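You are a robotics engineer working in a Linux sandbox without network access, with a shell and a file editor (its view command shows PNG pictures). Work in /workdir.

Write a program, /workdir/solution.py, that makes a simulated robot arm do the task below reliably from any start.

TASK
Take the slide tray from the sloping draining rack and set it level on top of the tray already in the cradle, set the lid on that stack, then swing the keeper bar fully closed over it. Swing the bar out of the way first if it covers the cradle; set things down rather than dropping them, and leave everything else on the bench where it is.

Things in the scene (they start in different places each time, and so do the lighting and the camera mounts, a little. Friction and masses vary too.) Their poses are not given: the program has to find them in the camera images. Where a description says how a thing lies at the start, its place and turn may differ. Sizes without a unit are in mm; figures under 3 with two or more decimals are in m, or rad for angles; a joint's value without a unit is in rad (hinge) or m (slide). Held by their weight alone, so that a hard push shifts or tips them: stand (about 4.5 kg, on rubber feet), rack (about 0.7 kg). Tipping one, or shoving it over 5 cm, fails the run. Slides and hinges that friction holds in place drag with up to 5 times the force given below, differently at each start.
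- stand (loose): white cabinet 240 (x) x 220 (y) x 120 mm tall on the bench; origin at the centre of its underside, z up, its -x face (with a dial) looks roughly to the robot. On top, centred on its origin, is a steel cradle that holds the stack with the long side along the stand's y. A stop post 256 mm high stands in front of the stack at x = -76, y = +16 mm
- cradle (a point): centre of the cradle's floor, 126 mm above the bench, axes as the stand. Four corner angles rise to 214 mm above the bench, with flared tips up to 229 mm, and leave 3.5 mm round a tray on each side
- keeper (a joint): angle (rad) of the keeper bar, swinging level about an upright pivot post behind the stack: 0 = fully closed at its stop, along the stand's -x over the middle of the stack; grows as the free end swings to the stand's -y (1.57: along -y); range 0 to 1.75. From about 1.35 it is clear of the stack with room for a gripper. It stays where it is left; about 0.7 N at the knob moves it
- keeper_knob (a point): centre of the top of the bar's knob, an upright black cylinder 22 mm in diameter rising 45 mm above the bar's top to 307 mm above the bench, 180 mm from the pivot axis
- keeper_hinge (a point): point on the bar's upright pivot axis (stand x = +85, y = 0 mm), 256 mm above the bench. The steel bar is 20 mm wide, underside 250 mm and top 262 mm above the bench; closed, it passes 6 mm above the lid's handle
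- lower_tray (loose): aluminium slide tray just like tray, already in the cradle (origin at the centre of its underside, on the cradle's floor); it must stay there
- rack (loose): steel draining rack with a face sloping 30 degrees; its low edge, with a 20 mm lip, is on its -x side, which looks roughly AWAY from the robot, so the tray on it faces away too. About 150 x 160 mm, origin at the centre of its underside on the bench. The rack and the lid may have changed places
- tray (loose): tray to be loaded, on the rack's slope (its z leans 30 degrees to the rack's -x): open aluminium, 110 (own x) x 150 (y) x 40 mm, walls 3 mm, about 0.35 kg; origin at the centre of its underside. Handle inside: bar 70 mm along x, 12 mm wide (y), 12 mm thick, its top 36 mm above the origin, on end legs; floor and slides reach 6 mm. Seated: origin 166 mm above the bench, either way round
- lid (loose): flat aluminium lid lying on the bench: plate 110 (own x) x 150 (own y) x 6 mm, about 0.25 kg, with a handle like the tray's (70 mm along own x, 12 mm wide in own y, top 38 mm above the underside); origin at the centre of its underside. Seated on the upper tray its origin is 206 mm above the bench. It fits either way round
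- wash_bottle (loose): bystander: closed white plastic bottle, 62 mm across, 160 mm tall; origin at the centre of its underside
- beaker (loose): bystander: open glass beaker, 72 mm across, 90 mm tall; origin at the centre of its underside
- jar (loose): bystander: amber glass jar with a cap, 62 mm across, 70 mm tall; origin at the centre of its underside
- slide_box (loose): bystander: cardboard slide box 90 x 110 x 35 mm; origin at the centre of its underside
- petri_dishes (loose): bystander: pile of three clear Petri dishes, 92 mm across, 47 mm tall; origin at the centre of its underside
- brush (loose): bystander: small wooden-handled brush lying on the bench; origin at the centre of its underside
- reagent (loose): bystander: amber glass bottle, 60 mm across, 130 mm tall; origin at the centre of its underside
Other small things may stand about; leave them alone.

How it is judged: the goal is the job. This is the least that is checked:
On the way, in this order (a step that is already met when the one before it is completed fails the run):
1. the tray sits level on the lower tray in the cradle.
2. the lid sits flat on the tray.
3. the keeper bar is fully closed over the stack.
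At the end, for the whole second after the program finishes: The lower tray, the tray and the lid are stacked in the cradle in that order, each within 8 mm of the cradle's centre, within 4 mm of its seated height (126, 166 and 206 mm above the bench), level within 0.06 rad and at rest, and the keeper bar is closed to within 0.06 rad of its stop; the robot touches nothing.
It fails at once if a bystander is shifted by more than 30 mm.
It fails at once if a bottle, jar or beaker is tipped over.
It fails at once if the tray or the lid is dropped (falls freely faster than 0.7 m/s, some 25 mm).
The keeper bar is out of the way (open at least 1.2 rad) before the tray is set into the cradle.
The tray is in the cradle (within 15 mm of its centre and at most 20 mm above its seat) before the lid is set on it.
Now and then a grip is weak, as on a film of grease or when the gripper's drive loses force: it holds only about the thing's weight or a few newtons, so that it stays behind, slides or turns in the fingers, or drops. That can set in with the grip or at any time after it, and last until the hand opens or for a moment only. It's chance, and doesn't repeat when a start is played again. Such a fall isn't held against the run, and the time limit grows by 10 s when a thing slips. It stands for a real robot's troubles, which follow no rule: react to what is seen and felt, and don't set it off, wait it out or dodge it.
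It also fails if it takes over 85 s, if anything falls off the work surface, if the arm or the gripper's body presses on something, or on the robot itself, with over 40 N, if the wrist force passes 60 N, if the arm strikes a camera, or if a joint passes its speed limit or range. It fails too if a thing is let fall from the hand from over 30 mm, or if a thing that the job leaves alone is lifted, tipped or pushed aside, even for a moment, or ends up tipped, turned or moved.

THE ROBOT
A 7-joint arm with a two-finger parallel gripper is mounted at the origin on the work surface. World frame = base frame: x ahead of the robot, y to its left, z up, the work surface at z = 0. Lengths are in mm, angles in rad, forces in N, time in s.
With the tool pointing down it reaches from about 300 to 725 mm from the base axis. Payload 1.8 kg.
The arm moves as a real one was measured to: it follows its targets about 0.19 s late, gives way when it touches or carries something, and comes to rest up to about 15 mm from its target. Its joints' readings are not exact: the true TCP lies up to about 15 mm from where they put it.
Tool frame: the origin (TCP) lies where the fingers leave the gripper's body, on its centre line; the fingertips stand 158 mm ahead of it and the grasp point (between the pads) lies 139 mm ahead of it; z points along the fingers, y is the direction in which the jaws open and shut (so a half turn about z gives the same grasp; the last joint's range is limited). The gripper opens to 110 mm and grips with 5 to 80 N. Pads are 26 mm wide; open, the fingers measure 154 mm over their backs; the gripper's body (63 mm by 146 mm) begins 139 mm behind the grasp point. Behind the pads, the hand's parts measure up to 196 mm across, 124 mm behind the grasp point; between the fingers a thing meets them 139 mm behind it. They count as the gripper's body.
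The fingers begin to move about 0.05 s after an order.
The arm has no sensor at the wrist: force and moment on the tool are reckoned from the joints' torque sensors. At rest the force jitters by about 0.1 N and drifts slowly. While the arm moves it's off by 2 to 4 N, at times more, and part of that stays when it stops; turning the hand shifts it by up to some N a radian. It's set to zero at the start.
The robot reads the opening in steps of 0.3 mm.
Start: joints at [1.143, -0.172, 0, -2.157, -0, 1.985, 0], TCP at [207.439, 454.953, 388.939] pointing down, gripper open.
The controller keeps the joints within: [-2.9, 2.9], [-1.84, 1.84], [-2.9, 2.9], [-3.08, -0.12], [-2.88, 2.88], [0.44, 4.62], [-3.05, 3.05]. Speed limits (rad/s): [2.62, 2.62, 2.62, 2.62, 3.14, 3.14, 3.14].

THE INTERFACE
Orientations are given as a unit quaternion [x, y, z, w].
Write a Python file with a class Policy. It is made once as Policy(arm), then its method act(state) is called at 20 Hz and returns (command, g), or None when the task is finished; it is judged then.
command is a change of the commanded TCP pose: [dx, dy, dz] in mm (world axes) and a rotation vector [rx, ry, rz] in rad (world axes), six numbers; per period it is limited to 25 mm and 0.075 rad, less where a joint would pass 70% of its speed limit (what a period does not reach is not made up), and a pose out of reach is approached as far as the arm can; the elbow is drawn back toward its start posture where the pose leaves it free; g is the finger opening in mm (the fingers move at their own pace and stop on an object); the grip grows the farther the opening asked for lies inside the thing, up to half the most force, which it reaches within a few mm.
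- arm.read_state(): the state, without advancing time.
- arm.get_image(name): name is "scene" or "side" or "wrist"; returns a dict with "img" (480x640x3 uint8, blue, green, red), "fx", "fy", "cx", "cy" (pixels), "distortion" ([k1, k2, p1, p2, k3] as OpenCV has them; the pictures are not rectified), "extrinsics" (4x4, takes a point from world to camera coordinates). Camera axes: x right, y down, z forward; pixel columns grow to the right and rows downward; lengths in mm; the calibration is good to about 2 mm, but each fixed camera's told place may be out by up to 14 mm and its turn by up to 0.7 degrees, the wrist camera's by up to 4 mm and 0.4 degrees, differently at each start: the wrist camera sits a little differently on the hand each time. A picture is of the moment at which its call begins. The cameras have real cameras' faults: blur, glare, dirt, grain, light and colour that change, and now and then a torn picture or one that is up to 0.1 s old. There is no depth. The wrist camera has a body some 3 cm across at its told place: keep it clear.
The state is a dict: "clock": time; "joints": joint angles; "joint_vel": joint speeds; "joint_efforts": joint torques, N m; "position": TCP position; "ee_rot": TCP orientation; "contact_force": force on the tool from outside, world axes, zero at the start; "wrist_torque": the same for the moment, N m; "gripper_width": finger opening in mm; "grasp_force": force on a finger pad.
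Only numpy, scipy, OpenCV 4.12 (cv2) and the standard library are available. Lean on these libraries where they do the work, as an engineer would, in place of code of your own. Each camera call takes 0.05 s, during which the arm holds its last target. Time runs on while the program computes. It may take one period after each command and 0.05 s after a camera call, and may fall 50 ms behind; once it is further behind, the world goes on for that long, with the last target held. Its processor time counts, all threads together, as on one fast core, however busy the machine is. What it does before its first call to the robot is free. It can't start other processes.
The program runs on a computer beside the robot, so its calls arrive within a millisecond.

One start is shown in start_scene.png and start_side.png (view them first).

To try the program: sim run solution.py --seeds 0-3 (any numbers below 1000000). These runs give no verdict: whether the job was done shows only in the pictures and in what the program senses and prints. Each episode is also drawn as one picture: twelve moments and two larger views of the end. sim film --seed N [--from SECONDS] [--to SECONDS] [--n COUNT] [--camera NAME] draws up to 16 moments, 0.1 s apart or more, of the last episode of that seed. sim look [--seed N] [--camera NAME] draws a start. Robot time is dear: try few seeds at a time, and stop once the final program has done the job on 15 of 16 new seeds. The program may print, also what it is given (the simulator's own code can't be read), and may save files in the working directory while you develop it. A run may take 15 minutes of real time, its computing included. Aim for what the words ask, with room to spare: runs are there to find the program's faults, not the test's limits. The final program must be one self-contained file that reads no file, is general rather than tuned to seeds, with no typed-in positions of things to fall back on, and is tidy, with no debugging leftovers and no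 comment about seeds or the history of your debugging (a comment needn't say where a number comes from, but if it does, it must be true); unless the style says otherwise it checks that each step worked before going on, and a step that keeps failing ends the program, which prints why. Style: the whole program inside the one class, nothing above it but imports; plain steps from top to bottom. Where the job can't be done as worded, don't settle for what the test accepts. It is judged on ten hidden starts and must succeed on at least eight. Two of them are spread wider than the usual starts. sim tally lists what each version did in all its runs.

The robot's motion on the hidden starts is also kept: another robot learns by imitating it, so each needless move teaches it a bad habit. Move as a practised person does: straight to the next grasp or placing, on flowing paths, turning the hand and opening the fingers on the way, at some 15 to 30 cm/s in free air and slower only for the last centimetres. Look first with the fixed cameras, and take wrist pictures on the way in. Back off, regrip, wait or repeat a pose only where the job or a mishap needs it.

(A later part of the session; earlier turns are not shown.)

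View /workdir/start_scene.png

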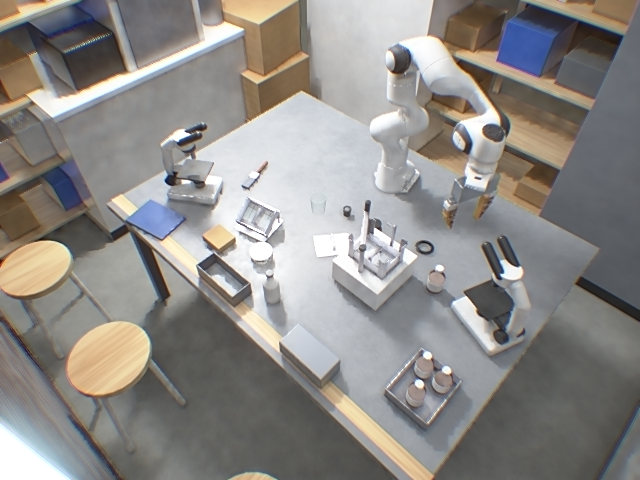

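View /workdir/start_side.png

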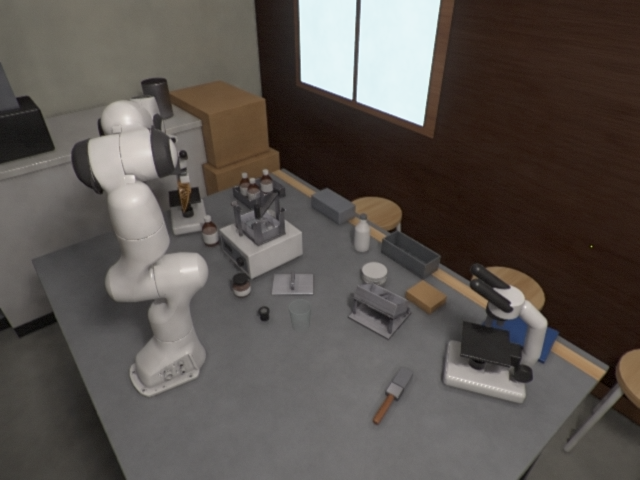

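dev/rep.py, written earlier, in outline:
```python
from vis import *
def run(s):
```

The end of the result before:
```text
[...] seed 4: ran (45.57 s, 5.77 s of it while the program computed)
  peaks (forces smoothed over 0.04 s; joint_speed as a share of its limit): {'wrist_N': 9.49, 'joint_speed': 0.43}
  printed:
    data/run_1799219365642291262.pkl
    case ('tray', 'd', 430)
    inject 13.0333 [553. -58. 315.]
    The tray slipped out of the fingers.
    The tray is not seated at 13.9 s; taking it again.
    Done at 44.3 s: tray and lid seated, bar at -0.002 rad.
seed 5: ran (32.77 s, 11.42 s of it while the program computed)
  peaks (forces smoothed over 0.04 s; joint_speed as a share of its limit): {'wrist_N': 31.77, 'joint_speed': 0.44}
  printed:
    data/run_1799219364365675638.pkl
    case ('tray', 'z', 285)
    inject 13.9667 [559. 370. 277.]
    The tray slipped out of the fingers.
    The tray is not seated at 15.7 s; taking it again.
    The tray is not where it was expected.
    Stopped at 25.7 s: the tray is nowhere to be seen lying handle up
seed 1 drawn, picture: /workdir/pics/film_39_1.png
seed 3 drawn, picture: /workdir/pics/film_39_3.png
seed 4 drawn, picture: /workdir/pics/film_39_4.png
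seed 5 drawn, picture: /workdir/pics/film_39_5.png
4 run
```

```bash
cd /workdir; python3 dev/rep.py 1 st | sed -n '12,40p' | cut -c1-160; python3 dev/rep.py 1 fit 18 19.6; python3 dev/rep.py 5 st | tail -14; python3 dev/rep.py 5 im 13.9 14.2 15.3 20.5 21.2 22 23 24 25; for s in 1 3 4 5; do python3 - $s <<'E'
import sys;sys.path.insert(0,'dev')
from rep import *
I,S,m=run(sys.argv[1])
for c in I:
    if len(c['fits'])>20:
        print(sys.argv[1],c['t'],show(c['pose']['stand']));f=c['fits'][2::3]
        for x in f[:2]+sorted(f[2:],key=lambda x:-x[2]*min(x[3]/130,1))[:4]: print('   ',x[0],show(x[1]),round(x[2],2),x[3])
E
done
```

View /workdir/m.png

```text
9.43 load:150 pick:172                          [ 643.4 -273.7  121.4] e [1.3 2.3 7.1] [-0.001  0.013 -0.007] F [-4.5  0.7 -0.7] 44.1 0
10.28 load:150 pick:174 settle:513               [ 628.2 -278.1   81.6] e [ 3.8 -4.8 -0.9] [ 0.012  0.007 -0.006] F [-3.  -0.6  0.4] 44.1 0
10.47 load:150 pick:175 grip:533                 [ 626.6 -274.3   82.2] e [ 2.  -1.3 -0.1] [ 0.005  0.002 -0.002] F [-2.5 -0.5  0.4] 44.1 0
10.78 load:150 carry:190                         [ 628.2 -271.7   84.8] e [2.4 1.2 0.3] [ 0.005 -0.004  0.001] F [-2.2 -0.1  0.7] 9.5 40
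11.12 load:150 carry:191                         [ 637.1 -271.7  101. ] e [ -6.8  -1.  -23.3] [-0.003  0.041  0.003] F [-3.5  0.3 -2.6] 16.9 0
11.28 load:150 carry:197                         [ 646.3 -269.9  118. ] e [  0.7  -0.5 -22. ] [-0.01   0.048  0.012] F [-3.8 -0.4 -0.8] 8.7 0
12.03 load:152 let_go_and_check:258 find_again:271 [ 648.3 -257.7  221.3] e [-5.6  5.3  4.8] [ 0.004 -0.016  0.003] F [-3.2 -0.9 -0.8] 0.5 0
12.47 load:150 pick:170                          [ 649.8 -260.9  214.2] e [-3.9  2.4  0.1] [0.008 0.002 0.002] F [-3.9 -0.3  2. ] 69.6 0
16.93 load:150 pick:172                          [ 642.1 -274.   113.8] e [ 0.6 -0.3  5.4] [ 0.013  0.011 -0.003] F [-4.3  0.7  0.1] 44.1 0
17.63 load:150 pick:174 settle:513               [ 631.  -275.    82.8] e [ 5.7 -4.  -0.1] [ 0.001  0.001 -0.004] F [-3.2  1.   0.8] 44.1 0
17.68 load:150 pick:175 grip:533                 [ 628.4 -273.6   79.8] e [ 3.2 -2.6 -3.1] [ 0.002  0.003 -0.003] F [-3.5  0.7  0.2] 44.1 0
17.98 load:150 carry:190                         [ 627.3 -271.4   80.4] e [ 0.7 -0.5 -4.6] [ 0.003  0.003 -0.   ] F [-3.6  1.2 -0.7] 9.5 40
18.33 load:150 carry:197                         [ 637.5 -270.9  100.1] e [ -6.8  -1.1 -23. ] [ 0.002 -0.007 -0.   ] F [-5.6  0.1 -2.3] 8.7 23
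19.18 load:152 let_go_and_check:258 find_again:271 [ 647.  -271.8  212.7] e [-2.4  2.  -4.3] [ 0.003 -0.004  0.   ] F [-3.7 -0.9 -0.3] 0.5 0
19.58 load:150 pick:170                          [ 645.3 -271.5  216.3] e [-3.9  2.3  1.7] [ 0.004 -0.001  0.001] F [-2.2 -1.2 -0.4] 69.6 0
24.32 load:150 pick:172                          [ 637.3 -271.3  133.6] e [-3.8  2.9 14.1] [-0.001 -0.029  0.005] F [-3.6  0.4  0.5] 44.1 0
25.07 load:150 pick:174 settle:513               [ 631.7 -278.7   87.2] e [ 6.5 -5.7  3.4] [ 0.005 -0.007 -0.003] F [-2.   0.7  0.8] 44.1 0
25.42 load:150 pick:175 grip:533                 [ 628.7 -275.3   82.1] e [ 3.2 -2.8 -2.4] [ 0.001 -0.004  0.   ] F [-2.7  0.8  0.8] 44.1 0
25.72 load:150 carry:190                         [ 629.1 -273.7   83.5] e [ 2.4 -1.2 -3.3] [ 0.001 -0.005  0.001] F [-1.4  1.  -0.9] 8.2 40
26.07 load:150 carry:191                         [ 632.6 -272.    99.8] e [ -9.4  -0.5 -24.1] [-0.     0.034  0.002] F [-2.6 -0.6 -5.9] 8.2 40
26.77 load:150 carry:200                         [ 652.6 -276.7  166. ] e [  8.3  -5.1 -34.4] [-0.02   0.154 -0.   ] F [-2.9 -0.7 -3.8] 8.2 40
28.12 load:150 carry:201                         [589.5 -22.4 340.5] e [  9.6 -51.8 -22.4] [ 0.003  0.015 -0.01 ] F [-4.   0.1 -4.9] 8.2 40
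29.37 load:151 set_down:214                      [515.8 303.3 368.1] e [  0.5 -34.4   2.4] [-0.002  0.013 -0.009] F [-5.7 -0.3 -4.2] 8.2 40
29.97 load:151 set_down:222                      [506.7 354.6 308.7] e [-4.  -4.6  5.6] [-0.014  0.036 -0.005] F [-4.1 -0.  -3.4] 8.2 40
30.72 load:151 set_down:224                      [508.  358.8 259.8] e [-2.3 -0.5 -1.7] [-0.01   0.018  0.002] F [-4.4  1.3 -5.3] 8.2 40
31.57 load:151 set_down:226                      [508.6 359.6 223.7] e [-1.8 -0.7  8.3] [-0.009  0.008  0.005] F [-5.1 -0.6 -3. ] 8.2 40
32.32 load:152 let_go_and_check:251 release:547  [511.5 362.  207.3] e [0. 0. 0.] [0. 0. 0.] F [-7.  -0.2  1.2] 8.2 40
32.47 load:152 let_go_and_check:255              [511.9 362.3 207.3] e [ 0.4  0.4 -2.5] [ 0.    -0.002 -0.001] F [-6.7  0.1 -0.2] 32.9 0
33.22 load:150 pick:167                          [516.3 362.7 329.1] e [  5.    5.2 -24.2] [ 0.007 -0.031 -0.009] F [-5.3 -0.1 -0.8] 44.1 0
18.03 z80 held [-17.4 -0.8 26.3 -0.003 -0.493 -3.132] 0.77 153
18.18 z81 held [-17.1 -0.8 27.6 -0.003 -0.471 -3.132] 0.77 153
18.33 z94 held [-20.4 -0.4 34.5 0. -0.482 3.124] 0.58 112 | held [-23.2 -0.8 42.8 -0.006 -0.433 -3.126] 0.78 148 | held [-25.5 -0.2 32.6 -0.013 -0.688 -3.127] 0.61 118 | held [-22.9 -0.9 43.1 -0.005 -0.413 -3.129] 0.80 152
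18.48 z113 held [-15.5 0.6 24.8 0. -0.428 3.131] 0.36 74 | held [-33.4 0.4 49.2 -0.014 -0.709 -3.118] 0.69 132 | held [-30.3 0.6 57. -0.006 -0.428 -3.121] 0.76 143 | held [-33.4 0.4 49.4 -0.013 -0.69 -3.118] 0.71 134
18.63 z134 held [-21.1 -0.2 44.5 -0.01 -0.348 -3.123] 0.36 70 | held [-34.7 -0.6 74.6 0.012 -0.408 3.109] 0.71 134 | held [-38.5 0.1 66.8 -0.009 -0.682 -3.116] 0.65 124 | held [-38.3 -0. 66.5 -0.014 -0.71 -3.113] 0.68 129
18.78 z166 held [-31. 0.4 55.6 -0.004 -0.475 -3.11 ] 0.44 83 | held [-26.3 1. 89.3 -0.011 -0.219 -3.112] 0.49 103 | held [-33.3 1.2 85. -0.004 -0.372 -3.097] 0.62 119 | held [-36.9 2.2 74.5 -0.024 -0.644 -3.081] 0.58 112
18.93 z194 held [-34.9 -0.1 74.8 0.002 -0.39 3.101] 0.34 62 | held [-30.2 -3.5 97.7 0.003 -0.401 3.139] 0.45 95 | held [-32.1 -3.8 95. 0.007 -0.505 3.126] 0.54 115 | held [-30.4 -0. 109.6 0.009 -0.341 3.118] 0.51 108
19.08 z208 held [-33.9 1.9 85.1 -0.01 -0.403 -3.031] 0.34 66 | held [-25.5 2.7 110.7 -0.002 -0.362 -3.103] 0.50 110 | held [-24.7 2.1 113.9 0. -0.312 -3.099] 0.49 108 | held [-18.4 1.3 116.3 0.003 -0.13 -3.086] 0.47 113
19.58 z216 
19.58 z216 
19.58 z216 
19.58 z216 
19.58 z216 
19.58 z216 tray [483.9 323.1 110.4 -0.02 -0.018 -0.007] 0.00 0 | tray [483.9 323.1 110.4 -0.02 -0.018 -0.007] 0.00 0 | tray [483.9 323.1 110.4 -0.02 -0.018 -0.007] 0.00 0 | lid [527.1 5.5 -19.6 0.179 0.001 -0.002] 0.08 4 | lid [527.3 5.4 -19.8 0.181 0.002 -0.002] 0.10 5 | lid [527. 4.1 -20.9 0.185 0.002 -0.001] 0.13 7 | tray [ 609.7 -275.6 50.5 -0.003 0.461 -0.018] 0.74 227 | tray [ 609.9 -275.6 50. -0.002 0.449 -0.015] 0.78 237 | tray [ 609.9 -275.6 50. -0.001 0.449 -0.015] 0.78 238 | tray [ 596.1 -277.3 7.4 0.018 0.282 0.032] 0.56 170 | tray [ 595.3 -274.4 5.6 0.013 0.286 0.107] 0.62 196 | tray [ 595.2 -274.1 5.5 0.013 0.288 0.117] 0.65 210 | tray [ 601.1 -283.9 15.6 0.036 0.24 -0.178] 0.54 162 | tray [ 598.1 -281.7 9.9 0.021 0.246 -0.108] 0.63 192 | tray [ 596.6 -281.8 6.6 0.02 0.238 -0.102] 0.58 178 | tray [ 609.3 -279.1 19.7 0.044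 -0.283 -0.046] 0.56 161 | tray [ 609.8 -279.2 18.7 0.051 -0.302 -0.049] 0.48 138 | tray [ 611.3 -279.1 21.4 0.051 -0.323 -0.06 ] 0.41 118 | tray [ 602.3 -265.7 18. -0.068 0.25 0.319] 0.51 165 | tray [ 603.1 -265.4 20. -0.074 0.258 0.341] 0.50 166 | tray [ 603.8 -264.8 23.1 -0.073 0.284 0.352] 0.53 172 | tray [ 613.8 -277.4 23.5 0.006 -0.107 -0.006] 0.56 171 | tray [ 617.6 -277.9 30.9 0.035 -0.144 -0.031] 0.54 163 | tray [ 619.2 -278. 33.2 0.028 -0.168 -0.046] 0.61 185 | tray [ 603.1 -286.4 23.9 0.089 0.33 0.016] 0.38 113 | tray [ 604. -284.4 29.8 0.092 0.38 0.045] 0.41 121 | tray [ 606.2 -281.1 39.8 0.084 0.442 0.11 ] 0.38 117 | tray [ 610.7 -283.5 21. 0.07 -0.04 -0.201] 0.46 142 | tray [ 614. -280.2 26.4 0.03 -0.101 -0.108] 0.59 180 | tray [ 617.9 -278.2 31.4 0.038 -0.147 -0.047] 0.55 166 | tray [ 618.3 -280.2 37.2 0.035 -0.037 -0.159] 0.60 184 | tray [ 618.4 -277.9 39.2 0.019 -0.033 -0.058] 0.66 202 | tray [ 618.5 -277.9 39.3 0.018 -0.032 -0.053] 0.66 203 | tray [ 596.3 -276.5 21.1 0.038 0.463 0.023] 0.43 130 | tray [ 597.8 -275.5 17.9 0.008 0.371 0.05 ] 0.55 168 | tray [ 594. -275. 17.2 -0.004 0.449 0.072] 0.58 183 | tray [ 598.8 -270.1 11.6 0.029 0.226 0.228] 0.43 140 | tray [ 595.4 -273.2 5.8 0.017 0.287 0.145] 0.61 194 | tray [ 595. -274. 5.1 0.014 0.287 0.121] 0.65 209 | tray [ 601.7 -280.9 7.4 0.047 0.045 -0.082] 0.55 168 | tray [ 599.6 -281.5 5. 0.025 0.097 -0.089] 0.68 209 | tray [ 599.4 -281.5 4.7 0.023 0.101 -0.088] 0.71 217 | tray [ 601.9 -294.3 17.9 0.058 0.257 -0.211] 0.46 138 | tray [ 601. -294. 15.3 0.05 0.24 -0.192] 0.53 157 | tray [ 601.6 -297. 16.3 0.059 0.236 -0.264] 0.55 169 | tray [ 614. -277.8 27.1 0.064 -0.28 -0.033] 0.49 141 | tray [ 616.1 -277.5 31.4 0.056 -0.3 -0.025] 0.51 147 | tray [ 619.5 -278. 35.2 0.04 -0.313 -0.051] 0.56 165 | tray [ 609.1 -277.7 47.3 3.124 -0.452 0.065] 0.74 228 | tray [ 609.6 -276.6 49.3 3.136 -0.452 0.049] 0.74 226 | tray [ 609.9 -275.8 49.9 3.14 -0.45 0.02] 0.76 231 | tray [ 621.4 -275.5 38.7 0.056 0.019 0.24 ]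 0.42 132 | tray [ 619.7 -278.1 35.2 0.068 0.076 0.173] 0.42 133 | tray [ 617.5 -278.7 34.3 0.057 0.145 0.165] 0.44 139 | tray [ 624. -258.7 52. 3.095 -0.061 -0.489] 0.50 171 | tray [ 618.1 -259.9 42. -3.141 -0.151 -0.459] 0.59 205 | tray [ 617.8 -260.7 41.2 -3.139 -0.154 -0.441] 0.59 205 | tray [ 618.2 -263.7 35.6 -0.099 -0.031 0.493] 0.44 151 | tray [ 618.4 -264.3 34.3 -0.108 -0.064 0.482] 0.47 159 | tray [ 618.5 -264.7 33.6 -0.114 -0.076 0.474] 0.46 156 | tray [ 602.9 -282.4 2. 0.062 -0.229 -0.13 ] 0.60 176 | tray [ 601.6 -282.3 -0.6 0.049 -0.22 -0.107] 0.60 177 | tray [ 601. -282.4 -2.1 0.048 -0.215 -0.105] 0.59 176 | tray [ 615.5 -292.8 25.1 0.144 -0.031 -0.522] 0.47 151 | tray [ 616.7 -291.5 28.9 0.147 -0.048 -0.517] 0.45 143 | tray [ 618.6 -290.5 31.9 0.147 -0.087 -0.522] 0.51 162 | tray [ 599.7 -262.9 0.3 2.962 0.009 -0.281] 0.37 131 | tray [ 599.8 -262.5 0.7 2.961 0.011 -0.29 ] 0.39 136 | tray [ 599.7 -262.3 0.7 2.96 0.015 -0.296] 0.41 142 | tray [ 610.2 -277.5 12.1 3.088 0.004 0.307] 0.39 134 | tray [ 611.6 -277. 14.9 3.111 0.009 0.317] 0.42 144 | tray [ 610.9 -274.1 13.5 3.088 -0.007 0.208] 0.41 141 | tray [ 606. -268.7 -3.3 3.084 -0.211 0.062] 0.46 162 | tray [ 607.7 -269.6 2.1 3.094 -0.219 0.07 ] 0.48 167 | tray [ 612.6 -270.9 10.5 -3.141 -0.164 0.094] 0.58 195 | tray [ 609.4 -265.3 26. 3.076 -0.248 -0.31 ] 0.49 161 | tray [ 610.3 -264.9 27.6 3.078 -0.217 -0.325] 0.45 148 | tray [ 611.2 -264.3 31.3 3.079 -0.202 -0.343] 0.48 161 | tray [ 621. -277.9 41.9 -3.117 0.181 0.059] 0.55 167 | tray [ 620.4 -277.9 41.2 -3.114 0.161 0.057] 0.66 201 | tray [ 620.1 -277.9 40.7 -3.112 0.157 0.056] 0.67 201 | tray [ 608.2 -274.1 33.8 3.055 -0.32 0.258] 0.50 158 | tray [ 609. -274. 39.5 3.078 -0.4 0.273] 0.61 192 | tray [ 608.5 -273.8 39.5 3.08 -0.417 0.269] 0.59 187 | tray [ 617. -280.2 26.1 0.133 -0.215 0.153] 0.37 113 | tray [ 616.9 -279.8 27.6 0.143 -0.2 0.139] 0.42 127 | tray [ 616.7 -279.8 27.7 0.151 -0.184 0.136] 0.45 137 | tray [ 615.4 -283.3 -0.7 0.028 -0.204 -0.141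] 0.54 171 | tray [ 615.4 -281.8 3. 0.038 -0.205 -0.1 ] 0.63 196 | tray [ 615.6 -281.6 3.8 0.037 -0.205 -0.097] 0.61 190 | tray [ 607.5 -298.7 16.8 0.211 0.03 -0.476] 0.38 122 | tray [ 608. -297.1 18.4 0.225 0.026 -0.476] 0.43 138 | tray [ 608.4 -296.4 19.3 0.228 0.028 -0.474] 0.45 145 | tray [ 621.7 -275.3 39.4 0.055 0.013 0.245] 0.41 130 | tray [ 619.9 -277.9 35.2 0.066 0.065 0.178] 0.40 129 | tray [ 617.9 -278.7 33.8 0.065 0.127 0.162] 0.40 128
12.37 load:150 carry:201                         [542.  194.6 330.6] e [ -7.3 -44.7 -31.9] [0.008 0.001 0.017] F [-0.1 -1.4 -4.3] 9.5 40
12.87 load:151 set_down:214                      [555.8 311.4 361.9] e [ -6.2 -38.8  -1.6] [-0.003  0.013  0.011] F [ 1.2 -1.3 -2.9] 9.5 40
13.47 load:151 set_down:222                      [559.7 366.5 300.9] e [-2.9 -3.6 -0.5] [-0.012  0.027 -0.005] F [ 1.1 -2.2 -4.1] 9.5 40
14.07 load:151 set_down:224                      [560.4 368.6 262.4] e [-3.  -1.3  4.9] [-0.008  0.014 -0.   ] F [ 0.8 -2.2  0.7] 14.1 0
14.37 load:152 let_go_and_check:258 find_again:269 [563.7 370.  256.9] e [0.2 0.1 1.4] [-0.002  0.001 -0.001] F [ 0.7 -1.2  1.5] 8.7 0
15.32 load:152 let_go_and_check:258 find_again:271 [565.2 369.9 364.4] e [ 1.8 -0.  -0.5] [ 0.003 -0.013 -0.006] F [-0.2 -0.6 -0.5] 69.9 0
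15.72 load:150 pick:167                          [563.8 370.2 365.8] e [2.9 0.3 0.8] [ 0.001 -0.007 -0.003] F [ 0.5 -1.  -0.3] 69.9 0
20.81 load:150 pick:168                          [497.  371.5 370. ] e [61.8  5.1  8.2] [0.029 0.034 0.002] F [ 1.8 -1.  -0.3] 44.1 0
21.36 load:150 pick:170                          [405.9 361.5 303.6] e [-16.5  -4.3  50.6] [-0.014  0.023  0.001] F [ 0.9 -0.4  2.5] 44.1 0
22.61 load:150 pick:172                          [526.3 367.7 146.4] e [-26.6   4.   17.9] [0.007 0.008 0.005] F [-16.8  -0.5   6.2] 43.8 15
23.06 load:152 let_go_and_check:251 release:547  [542.1 369.7 145.2] e [0. 0. 0.] [0. 0. 0.] F [-23.   -3.   17.7] 43.8 18
23.16 load:152 let_go_and_check:255              [544.8 370.  145.1] e [ 4.1 -0.1 -2.1] [ 0.002 -0.003  0.   ] F [-24.4  -3.3  20.9] 43.8 19
25.26 load:152 let_go_and_check:258 find_again:271 [425.4 400.  316.7] e [ 3.2 -0.9 -1.6] [-0.001 -0.007 -0.001] F [ 0.5 -1.4 -0.5] 44.1 0
25.66                                            [424.4 400.9 316.8] e [ 2.2  0.1 -1.5] [-0.001 -0.006  0.002] F [ 0.3 -1.5 -0.4] 69.9 0
1 12.475 [516.2   352.4     4.4     0.07   -0.018  -0.007]
    tray [483.9   323.1   110.4    -0.02   -0.018  -0.007] 0.0 0
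    lid [582.5    51.1   -20.1     0.271   0.002   0.225] 0.8 44
    tray [ 607.1   -277.7     47.1     -0.016    0.542   -0.056] 0.77 230
    tray [ 617.1   -278.      42.5      0.005    0.169   -0.062] 0.68 212
    tray [ 594.9   -282.       3.6      0.02     0.21    -0.089] 0.66 199
    tray [ 591.2   -273.4     14.1      3.136   -0.461   -0.126] 0.65 194
1 19.5833 [516.2   352.4     4.4     0.07   -0.018  -0.007]
    tray [483.9   323.1   110.4    -0.02   -0.018  -0.007] 0.0 0
    lid [527.      4.1   -20.9     0.185   0.002  -0.001] 0.13 7
    tray [ 609.9   -275.6     50.      -0.001    0.449   -0.015] 0.78 238
    tray [ 609.9  -275.8    49.9     3.14   -0.45    0.02] 0.76 231
    tray [ 599.4   -281.5      4.7      0.023    0.101   -0.088] 0.71 217
    tray [ 620.1   -277.9     40.7     -3.112    0.157    0.056] 0.67 201
3 23.7083 [477.4   402.5     6.6    -0.05   -0.02    0.009]
    tray [444.    371.1   152.6    -0.14   -0.02    0.009] 0.0 0
    lid [ 445.9   -446.1      3.8      0.078    0.102   -0.256] 0.71 158
    lid [ 446.5   -447.7      2.9      0.091    0.001   -0.028] 0.88 245
    lid [ 446.5   -447.7      2.9      0.091    0.001   -0.028] 0.88 245
    lid [ 446.6   -447.7      2.9      0.091   -0.001   -0.027] 0.87 242
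    lid [ 446.6   -447.7      3.       0.091   -0.003   -0.027] 0.87 242
4 13.9333 [505.3   363.      2.2    -0.226  -0.013   0.004]
    tray [533.7   372.9   118.2    -0.226  -0.013   0.004] 0.0 0
    lid [504.    -51.4    -1.      1.098  -0.007  -0.044] 0.89 189
    tray [559.1    73.5    10.4    -0.044   0.092  -0.026] 0.84 312
    tray [559.1    73.5    10.4     3.098  -0.092   0.026] 0.84 311
    tray [566.8    73.3    10.5    -0.034  -0.127  -0.023] 0.82 316
    tray [568.4    70.5    -2.2    -0.035  -0.132  -0.071] 0.78 303
5 15.7167 [565.5   371.2     3.1    -0.146  -0.008   0.005]
    tray [567.1   377.    172.7    -0.15   -0.012   0.074] 0.81 213
    lid [ 389.  -281.   -20.    -0.1    0.     0. ] 0.0 0
    tray [573.4   360.6   129.9     2.996   0.285   0.032] 0.85 219
    tray [575.9   372.5   168.7     2.984   0.256   0.   ] 0.81 209
    tray [573.4   360.5   131.2     3.003   0.286   0.057] 0.8 206
    tray [572.8   371.1   144.4    -0.134  -0.444  -0.05 ] 0.77 203
5 25.6583 [565.5   371.2     3.1    -0.146  -0.008   0.005]
    tray [527.2   394.1   166.4    -0.222   0.056   0.04 ] 0.27 99
    lid [ 389.  -281.   -20.    -0.1    0.     0. ] 0.0 0
    tray [574.1   389.8   197.7     2.915  -0.495  -0.01 ] 0.42 142
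    tray [606.8   367.5    39.1     1.476  -0.29   -0.197] 0.39 154
    tray [606.1   393.9   169.6     2.824   0.383  -0.003] 0.38 154
    tray [549.2   339.1     3.2     2.781  -0.425   0.254] 0.37 125
```

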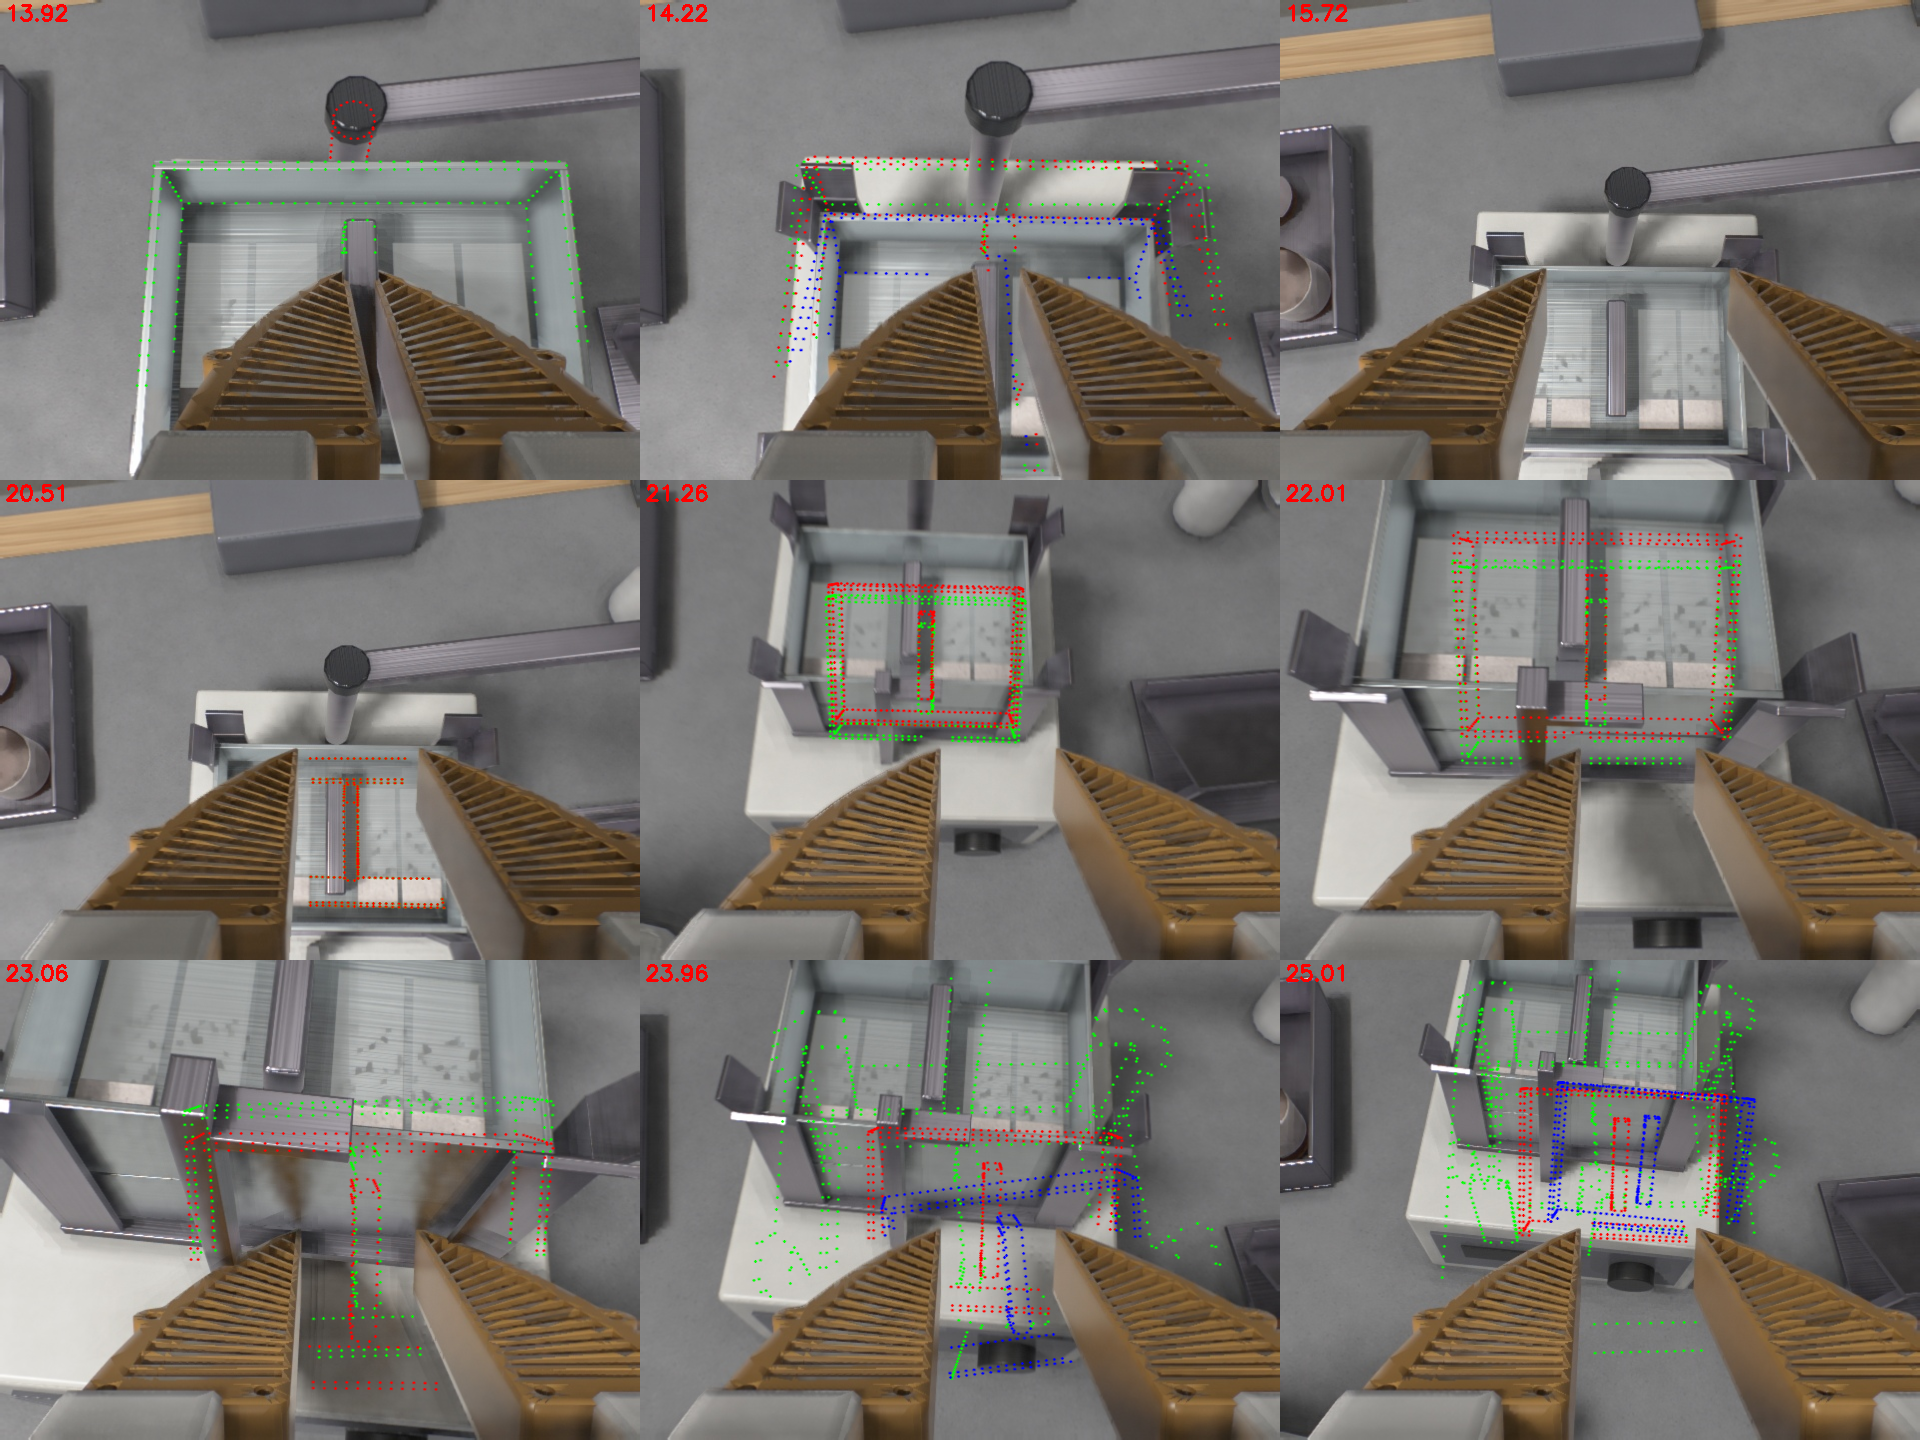

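```bash
cd /workdir; for s in 1 3 4 5; do cp data/r$s.pkl data/r${s}i.pkl; done; cat > dev/q.py <<'E'
from rep import *
def metrics(w,n,T):
    _,px,nr=v.outline(w,v.fine[n],T)
    if len(px)<20: return [0,0,0]
    o=np.arange(-1.5,1.6,.75,dtype=np.float32);g=cv2.remap(w['slope'],(px[:,None]+o[:,None]*nr[:,None]).astype(np.float32),None,cv2.INTER_LINEAR);a=abs((g*nr[:,None]).sum(2)).max(1)
    return np.round([v.match(w,v.fine[n],T)[0],np.mean(a/(a+5*w['faint'])),w['faint']],2)
for sd in('1i','4i','5i'):
  I,S,m=run(sd)
  for c in I:
    if len(c['fits'])>20 and c['t']<25:
        w=viewof(c,m);f=c['fits'][2::3];print(sd,c['t'])
        f=sorted(f[2:],key=lambda x:-x[2]*min(x[3]/130,1))[:7]
        T={'5i':c['pose']['stand']@v.frame((0,0,166)),'1i':c['pose']['tray'],'4i':v.frame((560,73,0),-.04)}[sd]
        T=v.search_near(w,v.coarse['tray'],T,10,1,np.linspace(-.06,.06,5))[1]
        f=[('tray',*v.fit(w,v.fine['tray'],T,T,(10,10,3,.015,.015,.05)))]+f
        for x in f: print('   ',show(x[1]),round(x[2],2),x[3],metrics(w,x[0],x[1]))
for sd in(0,2,6,8,13,14,15,'5i'):
  I,S,m=run(sd);R={'tray':[],'lid':[]}
  for c in I:
    f=[x for x in c['fits'] if x[0] in R and x[2]>.55 and x[3]>110]
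    if f and not c['held'] and len(c['fits'])<9 and (sd!='5i' or c['t']>16):
        x=max(f,key=lambda x:x[2]);R[x[0]].append([x[2],*metrics(viewof(c,m),x[0],x[1])])
  for k in R:
    if R[k]: print(sd,k,len(R[k]),np.percentile(R[k],10,axis=0).round(2),np.median(R[k],0).round(2))
E
python3 dev/q.py; python3 dev/rep.py 4i im 13.0 13.93 19.5
```

View /workdir/pics/film_39_4.png

```text
1i 12.475
    [ 608.6   -275.9     53.1      3.136   -0.508    0.032] 0.74 219 [0.62 0.48 1.99]
    [ 607.1   -277.7     47.1     -0.016    0.542   -0.056] 0.77 230 [0.62 0.45 1.99]
    [ 617.1   -278.      42.5      0.005    0.169   -0.062] 0.68 212 [0.58 0.47 1.99]
    [ 594.9   -282.       3.6      0.02     0.21    -0.089] 0.66 199 [0.54 0.42 1.99]
    [ 591.2   -273.4     14.1      3.136   -0.461   -0.126] 0.65 194 [0.58 0.42 1.99]
    [ 616.1   -278.3     35.9      0.047   -0.038   -0.076] 0.63 172 [0.58 0.44 1.99]
    [ 618.5   -278.5     33.5      0.033   -0.156   -0.06 ] 0.63 184 [0.54 0.43 1.99]
    [ 597.4   -282.2      2.3      0.018    0.124   -0.098] 0.6 179 [0.58 0.42 1.99]
1i 19.5833
    [ 609.    -276.8     52.       0.005    0.554   -0.048] 0.55 168 [0.58 0.47 2.02]
    [ 609.9   -275.6     50.      -0.001    0.449   -0.015] 0.78 238 [0.68 0.5  2.02]
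    [ 609.9  -275.8    49.9     3.14   -0.45    0.02] 0.76 231 [0.69 0.5  2.02]
    [ 599.4   -281.5      4.7      0.023    0.101   -0.088] 0.71 217 [0.59 0.42 2.02]
    [ 620.1   -277.9     40.7     -3.112    0.157    0.056] 0.67 201 [0.56 0.43 2.02]
    [ 618.5   -277.9     39.3      0.018   -0.032   -0.053] 0.66 203 [0.6  0.43 2.02]
    [ 595.2   -274.1      5.5      0.013    0.288    0.117] 0.65 210 [0.53 0.39 2.02]
    [ 595.    -274.       5.1      0.014    0.287    0.121] 0.65 209 [0.53 0.39 2.02]
4i 13.9333
    [562.8    74.1     4.5    -0.037  -0.003   0.001] 0.72 262 [0.67 0.63 1.91]
    [559.1    73.5    10.4    -0.044   0.092  -0.026] 0.84 312 [0.69 0.64 1.91]
    [559.1    73.5    10.4     3.098  -0.092   0.026] 0.84 311 [0.69 0.64 1.91]
    [566.8    73.3    10.5    -0.034  -0.127  -0.023] 0.82 316 [0.69 0.64 1.91]
    [568.4    70.5    -2.2    -0.035  -0.132  -0.071] 0.78 303 [0.71 0.62 1.91]
    [559.2    76.4    12.9    -0.035   0.091   0.06 ] 0.76 286 [0.66 0.63 1.91]
    [559.5    76.5    13.1    -0.04    0.088   0.062] 0.75 283 [0.66 0.63 1.91]
    [564.9    73.5    10.8    -0.033  -0.078  -0.023] 0.75 272 [0.67 0.64 1.91]
5i 15.7167
    [566.9   374.2   170.8    -0.161  -0.011   0.001] 0.85 214 [0.69 0.58 1.92]
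    [573.4   360.6   129.9     2.996   0.285   0.032] 0.85 219 [0.71 0.51 1.92]
    [575.9   372.5   168.7     2.984   0.256   0.   ] 0.81 209 [0.68 0.58 1.92]
    [573.4   360.5   131.2     3.003   0.286   0.057] 0.8 206 [0.7  0.51 1.92]
    [572.8   371.1   144.4    -0.134  -0.444  -0.05 ] 0.77 203 [0.6  0.48 1.92]
    [563.6   361.4   115.6     2.964  -0.301   0.037] 0.71 187 [0.63 0.48 1.92]
    [563.6   365.2   108.4     2.986  -0.029  -0.077] 0.69 193 [0.54 0.46 1.92]
    [589.6   354.2    76.3     3.029   0.611   0.08 ] 0.68 193 [0.61 0.48 1.92]
0 tray 23 [0.61 0.56 0.48 1.6 ] [0.7  0.6  0.51 1.72]
0 lid 19 [0.76 0.65 0.6  1.58] [0.85 0.73 0.66 1.85]
2 tray 38 [0.71 0.53 0.42 1.98] [0.81 0.58 0.46 2.14]
2 lid 27 [0.79 0.6  0.55 1.71] [0.86 0.7  0.64 1.9 ]
6 tray 21 [0.59 0.5  0.38 2.44] [0.75 0.53 0.4  2.54]
6 lid 63 [0.79 0.6  0.53 2.2 ] [0.85 0.66 0.58 2.36]
8 tray 23 [0.74 0.6  0.5  1.96] [0.79 0.65 0.52 2.15]
8 lid 23 [0.79 0.6  0.56 1.61] [0.86 0.69 0.66 1.88]
13 tray 21 [0.68 0.54 0.44 1.91] [0.79 0.64 0.48 2.26]
13 lid 23 [0.83 0.62 0.57 1.62] [0.88 0.74 0.68 1.86]
14 tray 19 [0.71 0.67 0.53 1.59] [0.79 0.71 0.67 1.7 ]
14 lid 26 [0.79 0.6  0.57 1.67] [0.85 0.72 0.68 1.86]
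15 tray 22 [0.75 0.6  0.48 1.73] [0.8  0.66 0.57 1.81]
15 lid 33 [0.81 0.61 0.58 1.57] [0.88 0.74 0.68 1.74]
5i tray 4 [0.57 0.54 0.41 1.91] [0.65 0.59 0.48 1.92]
```

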